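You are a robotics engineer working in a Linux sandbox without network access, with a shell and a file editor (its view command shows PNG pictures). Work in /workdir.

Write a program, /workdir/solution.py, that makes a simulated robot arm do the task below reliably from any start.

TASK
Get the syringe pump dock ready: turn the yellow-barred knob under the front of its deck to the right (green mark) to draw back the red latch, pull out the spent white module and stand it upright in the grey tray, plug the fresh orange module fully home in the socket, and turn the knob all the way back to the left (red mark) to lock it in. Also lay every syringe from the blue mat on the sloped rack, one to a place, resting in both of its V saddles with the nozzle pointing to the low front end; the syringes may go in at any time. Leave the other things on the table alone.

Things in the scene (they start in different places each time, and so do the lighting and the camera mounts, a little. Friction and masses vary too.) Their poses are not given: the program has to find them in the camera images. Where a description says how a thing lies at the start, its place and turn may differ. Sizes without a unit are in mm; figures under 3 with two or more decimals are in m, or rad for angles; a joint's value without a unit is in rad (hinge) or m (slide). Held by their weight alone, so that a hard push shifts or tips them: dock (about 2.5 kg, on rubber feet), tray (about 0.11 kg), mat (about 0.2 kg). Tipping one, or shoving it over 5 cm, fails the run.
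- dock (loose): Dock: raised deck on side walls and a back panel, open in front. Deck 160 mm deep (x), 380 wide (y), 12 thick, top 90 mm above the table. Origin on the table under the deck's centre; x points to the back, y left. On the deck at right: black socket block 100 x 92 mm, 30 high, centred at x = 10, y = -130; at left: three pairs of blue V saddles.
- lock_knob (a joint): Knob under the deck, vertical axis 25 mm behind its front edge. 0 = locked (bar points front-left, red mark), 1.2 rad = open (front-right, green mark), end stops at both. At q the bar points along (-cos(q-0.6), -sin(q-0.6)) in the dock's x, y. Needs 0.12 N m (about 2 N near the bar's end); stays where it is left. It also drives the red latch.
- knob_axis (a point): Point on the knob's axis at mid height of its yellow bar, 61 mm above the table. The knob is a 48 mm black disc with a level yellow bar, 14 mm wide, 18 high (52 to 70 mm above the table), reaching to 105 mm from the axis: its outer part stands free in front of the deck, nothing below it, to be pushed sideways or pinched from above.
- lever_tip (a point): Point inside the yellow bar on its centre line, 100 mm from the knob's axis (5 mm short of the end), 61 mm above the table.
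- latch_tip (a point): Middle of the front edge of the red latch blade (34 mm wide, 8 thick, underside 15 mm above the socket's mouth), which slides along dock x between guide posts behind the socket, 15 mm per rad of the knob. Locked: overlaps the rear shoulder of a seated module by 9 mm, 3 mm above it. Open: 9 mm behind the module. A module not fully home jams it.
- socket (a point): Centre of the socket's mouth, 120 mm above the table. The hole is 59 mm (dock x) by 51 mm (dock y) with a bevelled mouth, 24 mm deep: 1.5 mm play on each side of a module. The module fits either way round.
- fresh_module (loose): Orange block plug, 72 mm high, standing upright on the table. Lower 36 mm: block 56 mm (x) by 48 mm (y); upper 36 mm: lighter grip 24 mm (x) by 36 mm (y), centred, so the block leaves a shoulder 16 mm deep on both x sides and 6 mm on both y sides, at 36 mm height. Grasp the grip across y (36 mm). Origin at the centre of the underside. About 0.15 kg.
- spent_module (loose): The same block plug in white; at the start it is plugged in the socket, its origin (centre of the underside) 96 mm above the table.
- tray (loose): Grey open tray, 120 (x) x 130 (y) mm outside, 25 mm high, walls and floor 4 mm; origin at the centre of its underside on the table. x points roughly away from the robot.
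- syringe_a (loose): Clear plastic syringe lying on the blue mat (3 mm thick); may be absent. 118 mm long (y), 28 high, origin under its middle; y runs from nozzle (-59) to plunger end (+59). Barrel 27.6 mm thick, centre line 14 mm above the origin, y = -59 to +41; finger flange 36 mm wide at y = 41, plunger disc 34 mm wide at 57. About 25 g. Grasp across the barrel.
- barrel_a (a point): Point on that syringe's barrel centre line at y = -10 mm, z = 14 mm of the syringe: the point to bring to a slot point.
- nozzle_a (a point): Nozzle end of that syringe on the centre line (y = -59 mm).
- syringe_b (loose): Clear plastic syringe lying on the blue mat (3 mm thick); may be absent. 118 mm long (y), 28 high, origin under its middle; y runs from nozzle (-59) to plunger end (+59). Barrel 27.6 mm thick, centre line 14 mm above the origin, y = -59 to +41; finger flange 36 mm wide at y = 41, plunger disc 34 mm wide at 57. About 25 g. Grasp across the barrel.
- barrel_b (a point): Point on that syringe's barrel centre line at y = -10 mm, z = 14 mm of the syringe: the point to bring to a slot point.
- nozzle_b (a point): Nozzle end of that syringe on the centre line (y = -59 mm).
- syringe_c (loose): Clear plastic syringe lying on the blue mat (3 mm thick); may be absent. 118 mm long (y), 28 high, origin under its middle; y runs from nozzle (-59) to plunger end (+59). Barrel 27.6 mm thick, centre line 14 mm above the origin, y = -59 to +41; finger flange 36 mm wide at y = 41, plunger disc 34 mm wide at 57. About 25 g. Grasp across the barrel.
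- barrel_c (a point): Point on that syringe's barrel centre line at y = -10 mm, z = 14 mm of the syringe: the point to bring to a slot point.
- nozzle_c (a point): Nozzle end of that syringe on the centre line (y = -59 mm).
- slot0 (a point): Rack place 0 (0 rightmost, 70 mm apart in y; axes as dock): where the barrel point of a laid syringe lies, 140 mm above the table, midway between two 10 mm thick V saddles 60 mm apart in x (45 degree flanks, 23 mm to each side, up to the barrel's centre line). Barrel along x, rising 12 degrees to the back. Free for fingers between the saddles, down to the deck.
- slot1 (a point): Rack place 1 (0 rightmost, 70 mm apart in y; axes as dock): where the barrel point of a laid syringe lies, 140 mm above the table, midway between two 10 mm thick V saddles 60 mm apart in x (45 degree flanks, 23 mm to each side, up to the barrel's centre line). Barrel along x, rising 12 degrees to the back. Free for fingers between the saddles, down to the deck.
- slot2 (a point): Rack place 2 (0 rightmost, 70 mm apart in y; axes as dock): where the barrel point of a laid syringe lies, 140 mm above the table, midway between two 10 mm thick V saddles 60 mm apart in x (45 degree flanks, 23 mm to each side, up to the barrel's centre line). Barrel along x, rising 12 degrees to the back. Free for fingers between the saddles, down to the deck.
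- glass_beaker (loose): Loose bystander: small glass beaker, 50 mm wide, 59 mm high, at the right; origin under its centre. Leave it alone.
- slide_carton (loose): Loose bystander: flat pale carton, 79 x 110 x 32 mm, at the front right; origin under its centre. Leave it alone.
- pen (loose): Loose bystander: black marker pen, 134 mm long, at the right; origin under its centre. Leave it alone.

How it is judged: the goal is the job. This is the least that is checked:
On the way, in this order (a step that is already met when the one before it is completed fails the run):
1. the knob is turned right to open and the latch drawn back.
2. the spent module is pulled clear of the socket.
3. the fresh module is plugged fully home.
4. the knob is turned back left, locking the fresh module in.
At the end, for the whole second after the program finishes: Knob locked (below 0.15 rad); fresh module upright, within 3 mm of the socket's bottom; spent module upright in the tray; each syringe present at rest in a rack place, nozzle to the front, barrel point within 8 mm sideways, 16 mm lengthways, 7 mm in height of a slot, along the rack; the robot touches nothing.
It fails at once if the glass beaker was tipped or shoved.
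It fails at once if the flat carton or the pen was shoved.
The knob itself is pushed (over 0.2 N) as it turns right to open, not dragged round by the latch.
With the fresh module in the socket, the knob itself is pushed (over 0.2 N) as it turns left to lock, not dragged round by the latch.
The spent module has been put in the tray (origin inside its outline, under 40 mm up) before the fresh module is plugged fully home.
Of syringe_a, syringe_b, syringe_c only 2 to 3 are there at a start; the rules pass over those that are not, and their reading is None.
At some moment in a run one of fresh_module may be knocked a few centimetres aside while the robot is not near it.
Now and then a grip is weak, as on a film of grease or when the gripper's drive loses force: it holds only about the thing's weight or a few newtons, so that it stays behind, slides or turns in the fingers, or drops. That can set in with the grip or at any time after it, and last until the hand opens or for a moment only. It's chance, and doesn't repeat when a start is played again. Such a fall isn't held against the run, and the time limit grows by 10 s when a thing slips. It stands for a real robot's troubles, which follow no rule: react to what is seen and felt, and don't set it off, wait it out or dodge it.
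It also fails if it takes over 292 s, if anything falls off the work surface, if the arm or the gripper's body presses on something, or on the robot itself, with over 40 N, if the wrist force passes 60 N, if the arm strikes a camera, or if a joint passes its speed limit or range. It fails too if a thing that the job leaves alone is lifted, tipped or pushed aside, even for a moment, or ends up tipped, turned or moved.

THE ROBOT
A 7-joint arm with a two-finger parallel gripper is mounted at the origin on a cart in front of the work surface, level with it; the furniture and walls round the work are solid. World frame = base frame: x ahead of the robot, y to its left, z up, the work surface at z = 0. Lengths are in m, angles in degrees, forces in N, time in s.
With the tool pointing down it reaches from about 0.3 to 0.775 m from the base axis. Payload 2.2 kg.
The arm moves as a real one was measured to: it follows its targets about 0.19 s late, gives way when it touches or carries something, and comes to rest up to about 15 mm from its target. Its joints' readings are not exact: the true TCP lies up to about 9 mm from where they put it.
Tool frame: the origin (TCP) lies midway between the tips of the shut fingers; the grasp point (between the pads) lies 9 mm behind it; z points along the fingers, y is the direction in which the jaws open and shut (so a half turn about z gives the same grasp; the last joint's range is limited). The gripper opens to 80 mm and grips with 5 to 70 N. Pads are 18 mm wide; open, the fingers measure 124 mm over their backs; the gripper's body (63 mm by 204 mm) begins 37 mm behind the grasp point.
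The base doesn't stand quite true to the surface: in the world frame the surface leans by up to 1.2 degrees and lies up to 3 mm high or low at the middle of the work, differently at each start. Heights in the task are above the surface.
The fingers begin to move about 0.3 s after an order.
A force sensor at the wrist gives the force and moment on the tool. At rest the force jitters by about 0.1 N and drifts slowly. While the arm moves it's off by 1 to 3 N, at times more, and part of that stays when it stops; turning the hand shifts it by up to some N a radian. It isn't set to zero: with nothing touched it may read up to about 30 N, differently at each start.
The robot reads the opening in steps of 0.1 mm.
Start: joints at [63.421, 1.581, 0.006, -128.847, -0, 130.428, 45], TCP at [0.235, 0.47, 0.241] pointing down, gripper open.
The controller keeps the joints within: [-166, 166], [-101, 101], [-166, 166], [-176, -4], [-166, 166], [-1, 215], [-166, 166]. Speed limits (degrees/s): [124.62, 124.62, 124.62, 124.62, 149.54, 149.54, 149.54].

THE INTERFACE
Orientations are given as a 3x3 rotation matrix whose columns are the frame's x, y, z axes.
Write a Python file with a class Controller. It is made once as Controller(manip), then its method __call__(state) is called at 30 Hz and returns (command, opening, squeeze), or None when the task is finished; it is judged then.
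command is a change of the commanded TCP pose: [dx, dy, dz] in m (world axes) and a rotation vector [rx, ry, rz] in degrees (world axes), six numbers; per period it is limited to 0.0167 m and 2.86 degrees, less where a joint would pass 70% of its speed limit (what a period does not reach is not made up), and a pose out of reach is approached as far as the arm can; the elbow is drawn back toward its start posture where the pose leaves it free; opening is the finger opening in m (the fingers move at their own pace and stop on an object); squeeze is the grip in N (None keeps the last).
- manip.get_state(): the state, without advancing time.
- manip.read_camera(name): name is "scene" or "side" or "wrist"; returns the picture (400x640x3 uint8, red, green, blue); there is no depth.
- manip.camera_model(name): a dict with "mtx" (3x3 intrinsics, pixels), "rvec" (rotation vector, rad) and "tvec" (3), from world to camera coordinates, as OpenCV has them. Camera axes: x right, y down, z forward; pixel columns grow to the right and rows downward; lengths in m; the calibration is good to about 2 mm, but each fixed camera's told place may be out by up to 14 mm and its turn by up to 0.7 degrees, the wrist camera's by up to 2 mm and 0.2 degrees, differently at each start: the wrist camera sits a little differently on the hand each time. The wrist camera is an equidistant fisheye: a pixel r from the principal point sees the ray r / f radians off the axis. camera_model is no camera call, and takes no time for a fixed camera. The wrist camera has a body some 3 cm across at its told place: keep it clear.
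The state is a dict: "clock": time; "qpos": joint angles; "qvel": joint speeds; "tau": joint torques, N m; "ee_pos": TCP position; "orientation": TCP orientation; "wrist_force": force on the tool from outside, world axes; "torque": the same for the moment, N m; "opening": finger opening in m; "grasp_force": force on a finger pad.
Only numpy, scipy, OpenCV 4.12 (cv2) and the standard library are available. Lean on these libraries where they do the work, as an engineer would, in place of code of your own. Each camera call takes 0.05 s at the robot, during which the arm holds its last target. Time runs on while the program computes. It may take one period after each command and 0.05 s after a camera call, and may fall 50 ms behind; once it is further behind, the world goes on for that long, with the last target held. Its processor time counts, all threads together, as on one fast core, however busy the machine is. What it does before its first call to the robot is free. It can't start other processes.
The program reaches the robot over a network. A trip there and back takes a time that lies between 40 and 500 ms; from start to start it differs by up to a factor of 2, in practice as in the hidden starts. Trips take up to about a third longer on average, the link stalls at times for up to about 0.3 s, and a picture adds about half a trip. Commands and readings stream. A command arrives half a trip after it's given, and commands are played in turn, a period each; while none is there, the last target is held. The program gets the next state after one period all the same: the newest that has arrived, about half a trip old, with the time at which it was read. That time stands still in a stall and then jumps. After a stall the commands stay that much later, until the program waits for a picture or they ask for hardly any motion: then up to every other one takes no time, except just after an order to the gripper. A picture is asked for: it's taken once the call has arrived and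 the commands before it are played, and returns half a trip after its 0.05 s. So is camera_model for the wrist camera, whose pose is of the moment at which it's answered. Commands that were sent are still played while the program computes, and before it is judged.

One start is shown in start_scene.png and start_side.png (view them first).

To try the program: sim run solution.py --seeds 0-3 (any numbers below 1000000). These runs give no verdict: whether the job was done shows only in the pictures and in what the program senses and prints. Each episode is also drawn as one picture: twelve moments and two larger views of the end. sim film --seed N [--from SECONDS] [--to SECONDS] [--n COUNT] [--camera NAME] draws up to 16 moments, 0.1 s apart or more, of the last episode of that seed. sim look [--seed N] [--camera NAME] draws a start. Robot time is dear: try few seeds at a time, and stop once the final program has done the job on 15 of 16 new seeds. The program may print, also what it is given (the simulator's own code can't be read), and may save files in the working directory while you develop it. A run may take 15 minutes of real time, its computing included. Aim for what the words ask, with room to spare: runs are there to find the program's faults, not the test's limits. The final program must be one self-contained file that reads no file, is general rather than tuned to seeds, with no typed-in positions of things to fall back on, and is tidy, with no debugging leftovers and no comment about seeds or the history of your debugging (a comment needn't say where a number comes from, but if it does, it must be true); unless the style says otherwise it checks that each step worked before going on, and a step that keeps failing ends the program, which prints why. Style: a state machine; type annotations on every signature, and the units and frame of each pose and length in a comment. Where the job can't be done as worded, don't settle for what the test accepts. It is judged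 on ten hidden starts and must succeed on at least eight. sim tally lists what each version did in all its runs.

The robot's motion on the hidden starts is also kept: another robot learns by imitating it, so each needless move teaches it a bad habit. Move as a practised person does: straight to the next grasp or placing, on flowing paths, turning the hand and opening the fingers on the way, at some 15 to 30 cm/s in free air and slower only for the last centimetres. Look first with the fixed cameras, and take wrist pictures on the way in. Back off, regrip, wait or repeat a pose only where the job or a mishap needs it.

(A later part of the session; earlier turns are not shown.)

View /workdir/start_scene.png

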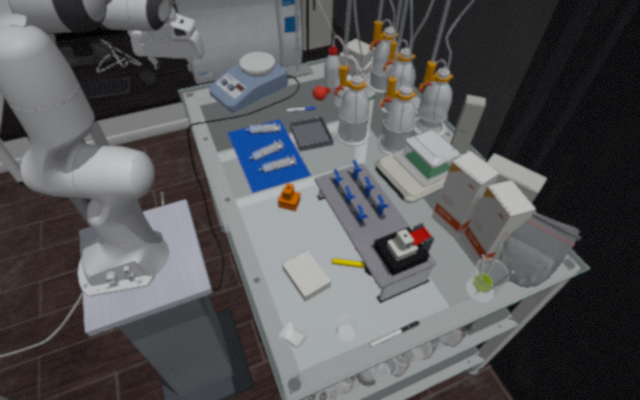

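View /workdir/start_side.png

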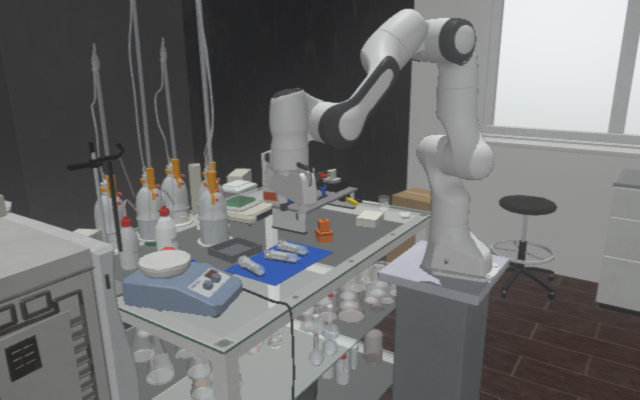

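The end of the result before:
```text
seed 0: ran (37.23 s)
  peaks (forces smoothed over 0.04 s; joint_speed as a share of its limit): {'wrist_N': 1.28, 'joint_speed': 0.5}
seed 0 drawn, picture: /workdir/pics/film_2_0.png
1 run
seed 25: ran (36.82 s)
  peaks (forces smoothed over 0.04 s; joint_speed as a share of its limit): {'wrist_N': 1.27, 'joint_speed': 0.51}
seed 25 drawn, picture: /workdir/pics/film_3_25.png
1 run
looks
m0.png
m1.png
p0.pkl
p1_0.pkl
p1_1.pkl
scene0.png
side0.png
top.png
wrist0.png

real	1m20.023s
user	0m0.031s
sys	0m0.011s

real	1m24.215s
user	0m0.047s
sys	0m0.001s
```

```bash
cd /workdir; cat > dev/b.py <<'E'
import pickle, numpy as np, cv2
from scipy.spatial.transform import Rotation as Rot
np.set_printoptions(precision=2,suppress=True,linewidth=200)
for k in range(2):
    d=pickle.load(open(f'data/p1_{k}.pkl','rb'))
    W=[p for p in d['pics'] if p['cam']=='wrist']
    for p in W:
        cm=p['cm'];st=p['e']
        R=cv2.Rodrigues(cm['rvec'])[0]; c=-R.T@cm['tvec']
        L=[l for l in d['log'] if l[0]['clock']<=p['a']['clock']]
        e=''
        if L:
            l=L[-1]; e=f"err {(st['ee_pos']-l[1])*1e3} {Rot.from_matrix(st['orientation']@l[2].T).as_rotvec(degrees=True)}"
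        print(f"{p['a']['clock']:.2f} {p['b']['clock']:.2f} {p['e']['clock']:.2f}",st['orientation'].T@(c-st['ee_pos'])*1e3,Rot.from_matrix(st['orientation'].T@R.T).as_rotvec(degrees=True),e,st['wrist_force'],st['opening'])
    ims=[p['im'][...,::-1] for p in W[1:]]
    ims+= [ims[0]*0]*(15-len(ims))
    cv2.imwrite(f'data/w{k}.png',np.vstack([np.hstack(ims[r*3:r*3+3]) for r in range(5)]))
    if k==0:
        for l in d['log'][:330:3]:
            print(f"{l[0]['clock']:.3f}",l[1]*1e3,(l[0]['ee_pos']-l[1])*1e3,Rot.from_matrix(l[0]['orientation']@l[2].T).as_rotvec(degrees=True),l[0]['wrist_force'])
E
python3 dev/b.py
```

View /workdir/data/w0.png

View /workdir/data/w1.png

```text
0.27 0.46 0.55 [ 80.25  12.97 -91.24] [-16.69 -16.78  88.82] err [-0.2   0.21  0.05] [ 0.1  -0.05  0.05] [  4.53   8.83 -15.  ] 0.080444
3.28 3.48 3.56 [ 80.25  12.97 -91.23] [-16.69 -16.78  88.82] err [-1.72 -4.1   3.22] [-0.58  0.38  1.06] [  7.01   7.49 -15.06] 0.079968
5.23 5.42 5.49 [ 80.25  12.97 -91.24] [-16.69 -16.78  88.82] err [-1.41 -3.41 -0.25] [-0.39  0.4   0.78] [  7.61   6.14 -14.9 ] 0.079968
7.46 7.63 7.72 [ 80.26  12.97 -91.24] [-16.69 -16.78  88.82] err [ 2.42  2.56 -0.81] [ 0.94 -0.66 -0.77] [  7.56   6.27 -15.02] 0.079968
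10.38 10.62 10.69 [ 80.25  12.98 -91.24] [-16.69 -16.78  88.82] err [-0.33  1.84 -0.02] [ 0.28 -1.   -0.57] [  7.72   6.2  -14.73] 0.079968
12.21 12.40 12.48 [ 80.25  12.97 -91.24] [-16.69 -16.78  88.82] err [-0.05 -0.17 -1.92] [-0.51  0.81 -0.2 ] [  7.63   6.29 -14.13] 0.079968
14.65 14.85 14.93 [ 80.26  12.96 -91.24] [-16.7  -16.78  88.82] err [0.47 1.83 0.57] [-0.31 -1.14 -0.41] [  7.61   6.11 -14.91] 0.079968
16.40 16.62 16.72 [ 80.25  12.97 -91.24] [-16.69 -16.78  88.82] err [-1.66  3.24  0.86] [ 0.46  0.22 -0.64] [  7.52   6.43 -14.85] 0.079968
18.68 18.95 19.04 [ 80.26  12.97 -91.24] [-16.69 -16.78  88.82] err [ 5.26  0.18 -1.01] [ 0.76  0.64 -0.51] [  7.64   6.13 -15.02] 0.079968
21.31 21.49 21.57 [ 80.26  12.98 -91.24] [-16.69 -16.78  88.82] err [ 4.49 -0.13 -2.58] [0.72 1.   0.33] [  7.64   6.44 -14.96] 0.079968
23.17 23.51 23.61 [ 80.26  12.97 -91.25] [-16.69 -16.78  88.82] err [ 4.46 -0.3  -2.64] [0.63 1.01 0.34] [  7.67   6.43 -15.01] 0.000476
25.19 25.60 25.67 [ 80.25  12.98 -91.24] [-16.69 -16.78  88.82] err [ 4.41 -0.46 -2.73] [0.6  1.01 0.27] [  7.64   6.33 -14.95] 0.036057
28.42 29.07 29.17 [ 80.25  12.97 -91.24] [-16.69 -16.78  88.82] err [ 1.76  1.33 -1.36] [ 0.69 -1.17 -1.03] [  2.96   8.84 -14.9 ] 0.079968
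32.16 32.37 32.44 [ 80.26  12.98 -91.24] [-16.69 -16.78  88.82] err [-0.73  1.39 -0.18] [ 0.38 -1.27 -0.88] [  0.09   4.24 -14.76] 0.079968
35.52 35.82 35.89 [ 80.25  12.98 -91.24] [-16.69 -16.78  88.82] err [-0.3  -1.93  0.21] [ 0.92 -0.92  0.5 ] [ -0.     4.03 -14.74] 0.079968
0.000 [235.26 469.68 242.02] [-0.2   0.21  0.05] [ 0.1  -0.05  0.05] [  4.59   8.94 -14.99]
0.650 [238.17 466.69 241.36] [-3.11  3.2   0.71] [ 0.1  -0.05  0.73] [  4.54   8.96 -14.94]
0.717 [244.21 460.49 239.99] [-9.15  9.4   2.08] [ 0.1  -0.05  2.15] [  4.55   8.96 -14.92]
0.833 [252.95 451.52 238.  ] [-17.52  18.18   4.07] [ 0.1  -0.05  4.16] [  3.9    8.96 -14.83]
0.942 [263.95 440.22 235.49] [-25.72  28.05   6.55] [ 0.09 -0.06  6.4 ] [  3.71   8.76 -15.34]
1.033 [276.81 427.02 232.57] [-33.36  37.94   8.89] [ 0.02 -0.03  8.61] [  4.29  10.07 -14.05]
1.150 [291.09 412.36 229.32] [-37.21  44.05   9.4 ] [-0.29  0.16  9.96] [  4.84   9.56 -14.84]
1.242 [306.36 396.68 225.85] [-41.76  49.93   9.66] [-0.62  0.39 11.37] [  3.82  10.08 -15.23]
1.350 [322.2  380.42 222.25] [-42.61  52.36   9.28] [-0.79  0.54 11.98] [  4.29  10.43 -16.74]
1.450 [338.18 364.01 218.61] [-43.5   54.08   9.31] [-0.82  0.62 12.48] [  5.08   7.7  -15.12]
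1.542 [353.87 347.89 215.04] [-44.82  55.5    9.68] [-0.8   0.66 12.95] [  4.95  10.14 -15.05]
1.650 [368.86 332.51 211.63] [-42.53  52.64   9.41] [-0.76  0.69 12.51] [  5.94   9.45 -13.61]
1.750 [382.71 318.29 208.48] [-40.47  49.7    9.22] [-0.72  0.69 12.06] [  5.96   9.53 -15.49]
1.850 [395.   305.67 205.69] [-37.52  45.14   9.16] [-0.67  0.67 11.3 ] [  7.12   7.95 -15.78]
1.950 [405.3  295.1  203.34] [-33.65  39.03   9.44] [-0.6   0.62 10.22] [  8.13   7.92 -15.78]
2.042 [413.18 287.   201.55] [-29.77  32.77   9.98] [-0.53  0.54  9.09] [  7.85   8.08 -15.29]
2.150 [418.22 281.82 200.4 ] [-22.44  22.91   9.87] [-0.48  0.44  7.14] [  6.17   8.23 -15.49]
2.250 [420. 280. 200.] [-14.7   13.16   8.55] [-0.48  0.36  5.12] [  7.62   7.36 -14.13]
2.342 [420. 280. 200.] [-8.12  4.75  6.52] [-0.52  0.31  3.37] [  7.56   7.95 -15.06]
2.442 [420. 280. 200.] [-3.42 -1.52  4.47] [-0.58  0.3   2.05] [  7.21   7.83 -15.8 ]
2.542 [420. 280. 200.] [-1.15 -4.72  3.12] [-0.64  0.32  1.36] [  6.46   7.14 -15.06]
2.650 [420. 280. 200.] [-0.63 -5.49  2.61] [-0.66  0.33  1.08] [  7.25   7.43 -15.12]
2.742 [420. 280. 200.] [-0.95 -4.98  2.59] [-0.65  0.34  1.01] [  7.05   7.75 -15.44]
2.850 [420. 280. 200.] [-1.41 -4.25  2.58] [-0.64  0.34  0.99] [  6.92   7.37 -14.98]
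2.950 [420. 280. 200.] [-1.6  -3.95  2.57] [-0.63  0.34  0.98] [  7.02   7.59 -15.06]
3.050 [420. 280. 200.] [-1.61 -3.95  2.55] [-0.62  0.35  0.96] [  7.05   7.46 -15.03]
3.142 [420. 280. 200.] [-1.54 -4.05  2.53] [-0.61  0.36  0.95] [  7.11   7.5  -15.06]
3.242 [420. 280. 200.] [-1.49 -4.12  2.52] [-0.61  0.36  0.94] [  7.04   7.52 -15.09]
3.633 [421.82 280.   193.93] [-3.31 -4.14  8.56] [-0.58  0.39  2.13] [  6.86   7.5  -15.26]
3.733 [426.48 280.   178.4 ] [-7.94 -4.16 24.08] [-0.56  0.4   5.23] [  7.01   7.56 -15.12]
3.833 [432.76 280.   157.47] [-13.79  -4.06  44.64] [-0.52  0.35  9.1 ] [  7.04   7.33 -14.33]
3.925 [439.44 280.   135.2 ] [-18.38  -3.9   63.72] [-0.44  0.08 12.27] [  6.45   7.74 -14.26]
4.017 [445.31 280.   115.62] [-20.56  -3.93  74.26] [-0.32 -0.21 13.76] [  6.55   8.32 -13.03]
4.133 [449.16 280.   102.8 ] [-18.93  -4.79  66.28] [-0.19 -0.4  12.04] [  7.34   4.31 -14.55]
4.225 [450. 280. 100.] [-15.85  -6.25  48.27] [-0.22 -0.34  8.93] [  7.49   5.31 -14.41]
4.325 [450. 280. 100.] [-11.51  -7.63  26.32] [-0.43 -0.14  5.36] [  6.88   6.47 -15.34]
4.433 [450. 280. 100.] [-7.37 -8.15  8.49] [-0.77  0.14  2.86] [  6.99   6.33 -16.29]
4.525 [450. 280. 100.] [-4.94 -7.64  0.74] [-1.    0.34  1.91] [  8.07   6.98 -16.37]
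4.617 [450. 280. 100.] [-3.19 -6.51 -1.25] [-1.03  0.37  1.48] [  7.64   6.16 -15.59]
4.733 [450. 280. 100.] [-1.59 -5.   -0.13] [-0.85  0.23  1.22] [  7.77   6.06 -14.48]
4.833 [450. 280. 100.] [-0.88 -4.26  0.5 ] [-0.73  0.18  1.11] [  7.58   6.26 -15.02]
4.933 [450. 280. 100.] [-0.77 -4.01  0.59] [-0.66  0.19  1.03] [  7.68   6.47 -15.02]
5.033 [450. 280. 100.] [-0.85 -3.93  0.51] [-0.61  0.24  0.97] [  7.54   6.19 -15.2 ]
5.117 [450. 280. 100.] [-0.92 -3.86  0.46] [-0.56  0.27  0.93] [  7.39   6.24 -15.11]
5.233 [450.17 279.9  100.49] [-1.21 -3.64 -0.11] [-0.51  0.32  0.88] [  7.57   6.03 -14.92]
5.592 [452.59 278.45 107.26] [-3.81 -1.98 -7.03] [-0.37  0.41  0.77] [  7.38   6.24 -15.03]
5.692 [457.33 275.6  120.53] [ -8.5    0.87 -20.28] [-0.36  0.42  0.76] [  7.48   6.18 -14.97]
5.783 [463.74 271.76 138.46] [-13.97   4.89 -37.59] [-0.3   0.34  0.72] [  7.31   5.72 -15.08]
5.892 [471.13 267.32 159.18] [-17.05   9.61 -54.59] [-0.01 -0.09  0.49] [  7.34   5.54 -14.99]
5.992 [478.87 262.68 180.82] [-19.31  13.45 -67.65] [ 0.23 -0.29  0.07] [  8.3    6.99 -15.58]
6.083 [486.26 258.24 201.54] [-20.7   16.09 -74.88] [ 0.34 -0.24 -0.35] [  7.52   7.19 -16.03]
6.183 [492.67 254.4  219.47] [-19.59  17.01 -73.06] [ 0.42 -0.19 -0.67] [  7.05   6.18 -14.2 ]
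6.283 [497.41 251.55 232.74] [-16.44  15.99 -63.42] [ 0.54 -0.19 -0.81] [  6.1    5.96 -14.57]
6.392 [499.83 250.1  239.51] [-10.78  12.51 -45.18] [ 0.68 -0.28 -0.89] [  7.63   6.05 -14.86]
6.492 [500. 250. 240.] [ -4.77   8.22 -25.43] [ 0.82 -0.4  -0.93] [  6.63   6.14 -15.51]
6.592 [500. 250. 240.] [ -0.29   4.86 -10.35] [ 0.94 -0.53 -0.95] [  7.46   5.49 -14.75]
6.683 [500. 250. 240.] [ 2.08  3.06 -2.58] [ 1.03 -0.66 -0.97] [  8.83   5.84 -13.49]
6.792 [500. 250. 240.] [ 2.88  2.31 -0.5 ] [ 1.03 -0.73 -0.97] [  7.72   6.06 -15.09]
6.875 [500. 250. 240.] [ 2.71  2.15 -0.61] [ 0.98 -0.69 -0.94] [  7.63   6.2  -15.03]
6.983 [500. 250. 240.] [ 2.59  2.19 -0.65] [ 0.95 -0.68 -0.9 ] [  7.54   6.3  -14.84]
7.092 [500. 250. 240.] [ 2.48  2.36 -0.67] [ 0.94 -0.68 -0.86] [  7.41   6.4  -15.04]
7.192 [500. 250. 240.] [ 2.43  2.43 -0.7 ] [ 0.93 -0.68 -0.83] [  7.63   6.34 -14.91]
7.283 [500. 250. 240.] [ 2.44  2.41 -0.71] [ 0.93 -0.67 -0.82] [  7.67   6.36 -14.97]
7.383 [500. 250. 240.] [ 2.47  2.35 -0.73] [ 0.93 -0.67 -0.81] [  7.62   6.16 -15.01]
7.767 [500.28 248.83 240.09] [ 2.22  3.42 -0.88] [ 0.94 -0.66 -0.77] [  7.7    6.29 -15.03]
7.858 [501.68 243.   240.56] [ 0.84  9.22 -1.35] [ 0.94 -0.66 -0.77] [  7.67   6.26 -15.02]
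7.967 [504.12 232.85 241.37] [-1.54 19.25 -2.17] [ 0.93 -0.66 -0.77] [  7.53   6.47 -15.01]
8.067 [507.43 219.02 242.48] [-4.15 31.51 -3.3 ] [ 0.9  -0.67 -0.83] [  7.16   7.25 -14.92]
8.158 [511.48 202.18 243.83] [-6.37 44.34 -4.7 ] [ 0.85 -0.65 -0.84] [  6.73   6.7  -14.84]
8.267 [516.09 182.95 245.36] [-7.06 54.69 -6.36] [ 0.79 -0.61 -0.82] [  7.75   6.98 -15.12]
8.367 [521.12 162.   247.04] [-6.75 62.76 -7.95] [ 0.7  -0.57 -0.84] [  6.87   5.66 -15.17]
8.458 [526.41 139.97 248.8 ] [-6.49 69.14 -9.15] [ 0.62 -0.56 -0.88] [  6.75   6.8  -14.51]
8.567 [531.8 117.5 250.6] [-5.4  69.67 -9.55] [ 0.54 -0.57 -0.94] [  8.49   5.99 -16.21]
8.658 [537.14  95.26 252.38] [-5.53 71.61 -9.63] [ 0.48 -0.6  -0.98] [  7.95   4.17 -16.17]
8.758 [542.27  73.87 254.09] [-5.27 69.92 -9.15] [ 0.42 -0.65 -1.01] [  9.59   6.85 -14.62]
8.867 [547.04  54.   255.68] [-4.58 64.71 -8.36] [ 0.36 -0.72 -1.03] [  6.94   6.05 -16.02]
8.958 [551.29  36.29 257.1 ] [-5.04 62.11 -8.24] [ 0.3  -0.78 -1.03] [  7.25   4.95 -14.98]
9.067 [554.87  21.38 258.29] [-5.09 53.85 -8.28] [ 0.23 -0.85 -0.99] [  6.88   5.47 -14.47]
9.167 [557.62   9.94 259.21] [-5.23 45.07 -8.38] [ 0.16 -0.89 -0.96] [  8.15   5.62 -15.49]
9.250 [559.38   2.59 259.79] [-5.01 37.08 -7.69] [ 0.1  -0.92 -0.93] [  7.8    5.72 -14.84]
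9.358 [560.   0. 260.] [-3.29 22.75 -5.38] [ 0.05 -1.   -0.89] [  7.86   6.24 -14.67]
9.450 [560.   0. 260.] [-1.68 11.72 -3.16] [ 0.03 -1.08 -0.86] [  7.85   5.75 -14.07]
9.558 [560.   0. 260.] [-0.4   3.06 -1.15] [ 0.02 -1.16 -0.83] [  8.05   5.59 -14.87]
9.667 [560.   0. 260.] [ 0.16 -0.82 -0.21] [ 0.01 -1.19 -0.81] [  7.71   5.49 -14.42]
9.767 [560.   0. 260.] [ 0.25 -1.05 -0.08] [ 0.01 -1.2  -0.78] [  7.51   6.13 -14.89]
9.858 [560.   0. 260.] [ 0.24 -0.   -0.13] [ 0.04 -1.19 -0.67] [  7.36   6.14 -14.86]
9.958 [560.   0. 260.] [ 0.23  0.98 -0.19] [ 0.07 -1.19 -0.57] [  7.42   6.25 -14.89]
10.050 [560.   0. 260.] [ 0.22  1.34 -0.24] [ 0.1  -1.18 -0.54] [  7.5    6.28 -14.91]
10.167 [560.   0. 260.] [ 0.21  1.31 -0.31] [ 0.14 -1.18 -0.55] [  7.44   6.34 -14.83]
10.267 [560.   0. 260.] [ 0.2   1.19 -0.36] [ 0.17 -1.17 -0.57] [  7.52   6.19 -14.94]
10.358 [560.   0. 260.] [ 0.2   1.15 -0.39] [ 0.19 -1.17 -0.58] [  7.64   5.99 -14.82]
10.767 [564.16  -4.16 255.84] [-3.98  5.45  3.61] [ 0.3   0.1  -0.57] [  7.53   6.19 -14.69]
10.867 [574.08 -14.08 245.92] [-13.91  15.33  13.53] [ 0.32  3.08 -0.57] [  7.65   6.19 -14.78]
10.967 [585.92 -25.92 234.08] [-25.76  26.72  25.24] [ 0.34  6.64 -0.6 ] [  7.75   6.73 -14.74]
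11.075 [595.84 -35.84 224.16] [-31.17  32.7   34.2 ] [ 0.29  8.6  -0.62] [  7.17   7.09 -14.91]
11.175 [600. -40. 220.] [-23.85  27.79  33.5 ] [ 0.01  6.95 -0.54] [  6.1    7.48 -14.09]
11.258 [600. -40. 220.] [-14.15  17.37  25.  ] [-0.37  4.3  -0.46] [  7.36   5.39 -13.4 ]
11.367 [600. -40. 220.] [-5.31  4.51 11.43] [-0.67  1.84 -0.45] [  7.59   4.95 -14.9 ]
11.467 [600. -40. 220.] [-2.04 -2.68  1.9 ] [-0.86  1.16 -0.48] [  7.95   5.03 -16.19]
11.575 [600. -40. 220.] [-0.93 -4.09 -1.74] [-0.9   1.02 -0.46] [  7.7    5.91 -14.69]
11.675 [600. -40. 220.] [-0.46 -2.6  -1.62] [-0.85  0.92 -0.32] [  7.55   5.82 -14.02]
11.775 [600. -40. 220.] [-0.21 -1.12 -1.6 ] [-0.8   0.88 -0.19] [  7.66   6.08 -13.9 ]
11.875 [600. -40. 220.] [-0.11 -0.5  -1.62] [-0.76  0.86 -0.14] [  7.53   6.1  -14.4 ]
11.975 [600. -40. 220.] [-0.1  -0.5  -1.66] [-0.71  0.85 -0.15] [  7.82   6.01 -14.33]
12.075 [600. -40. 220.] [-0.1  -0.68 -1.69] [-0.67  0.85 -0.18] [  7.74   6.28 -14.32]
12.167 [600. -40. 220.] [-0.09 -0.77 -1.72] [-0.63  0.85 -0.19] [  7.65   6.13 -14.27]
12.558 [600.   -43.74 220.83] [-0.05  3.12 -2.66] [-0.5   0.59 -0.2 ] [  7.64   6.28 -14.25]
12.658 [600.   -54.06 223.12] [-0.05 13.43 -4.96] [-0.5 -0.1 -0.2] [  7.78   6.34 -14.03]
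12.750 [600.   -69.59 226.57] [-0.08 28.57 -8.42] [-0.49 -1.14 -0.23] [  7.31   6.46 -13.95]
12.850 [600.   -88.97 230.88] [  0.01  44.82 -12.37] [-0.54 -2.47 -0.31] [  7.08   7.12 -14.34]
0.33 0.50 0.57 [ 80.25  12.98 -91.24] [-16.69 -16.78  88.82] err [-0.21  0.21  0.05] [ 0.1  -0.05  0.05] [ 0.71 -7.24  0.48] 0.080444
3.32 3.51 3.59 [ 80.25  12.97 -91.24] [-16.69 -16.78  88.82] err [-1.71 -4.12  3.2 ] [-0.58  0.38  1.06] [ 0.68 -6.91  0.57] 0.079968
5.25 5.43 5.53 [ 80.25  12.97 -91.24] [-16.69 -16.78  88.82] err [-1.4  -3.43 -0.25] [-0.39  0.4   0.78] [ 0.52 -6.87  0.61] 0.079968
7.50 7.84 7.93 [ 80.25  12.97 -91.24] [-16.69 -16.78  88.82] err [ 2.42  2.58 -0.93] [ 0.94 -0.66 -0.77] [ 0.63 -6.83  0.68] 0.079968
10.60 11.00 11.07 [ 80.25  12.97 -91.24] [-16.69 -16.78  88.82] err [-0.31  1.8  -0.02] [ 0.27 -1.   -0.57] [ 0.49 -6.81  0.44] 0.079968
12.56 12.76 12.83 [ 80.25  12.98 -91.24] [-16.69 -16.78  88.82] err [-0.02 -0.16 -1.92] [-0.51  0.81 -0.19] [ 0.72 -6.89  0.61] 0.079968
15.00 15.19 15.27 [ 80.25  12.97 -91.24] [-16.69 -16.78  88.82] err [0.49 1.81 0.57] [-0.33 -1.14 -0.41] [ 0.51 -6.78  0.67] 0.079968
16.78 17.00 17.07 [ 80.25  12.97 -91.23] [-16.69 -16.78  88.82] err [-1.66  3.25  0.89] [ 0.46  0.22 -0.65] [ 0.51 -6.84  0.49] 0.079968
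19.05 19.24 19.33 [ 80.25  12.98 -91.24] [-16.69 -16.78  88.82] err [ 5.29  0.18 -1.01] [ 0.76  0.64 -0.51] [ 0.73 -7.07  0.64] 0.079968
21.60 21.78 21.88 [ 80.25  12.98 -91.24] [-16.69 -16.78  88.82] err [ 4.51 -0.14 -2.56] [0.71 1.   0.33] [ 0.46 -7.    0.72] 0.079968
23.48 23.66 23.73 [ 80.25  12.98 -91.24] [-16.69 -16.78  88.82] err [ 4.49 -0.31 -2.61] [0.64 1.01 0.34] [ 0.68 -6.9   0.68] 0.000476
25.27 25.47 25.55 [ 80.25  12.97 -91.24] [-16.69 -16.78  88.82] err [ 4.43 -0.48 -2.72] [0.6  1.01 0.27] [ 0.62 -6.89  0.48] 0.036057
28.54 28.78 28.87 [ 80.25  12.97 -91.24] [-16.69 -16.78  88.82] err [ 1.77  1.31 -1.35] [ 0.69 -1.17 -1.03] [ 0.51 -7.33  0.5 ] 0.079968
31.87 32.04 32.12 [ 80.25  12.97 -91.24] [-16.69 -16.78  88.82] err [-0.71  1.37 -0.18] [ 0.38 -1.27 -0.88] [ 0.92 -7.25  0.54] 0.079968
35.18 35.40 35.48 [ 80.25  12.97 -91.24] [-16.69 -16.78  88.82] err [-0.3  -1.74  0.14] [ 0.95 -0.91  0.4 ] [ 1.13 -7.23  0.49] 0.079968
```

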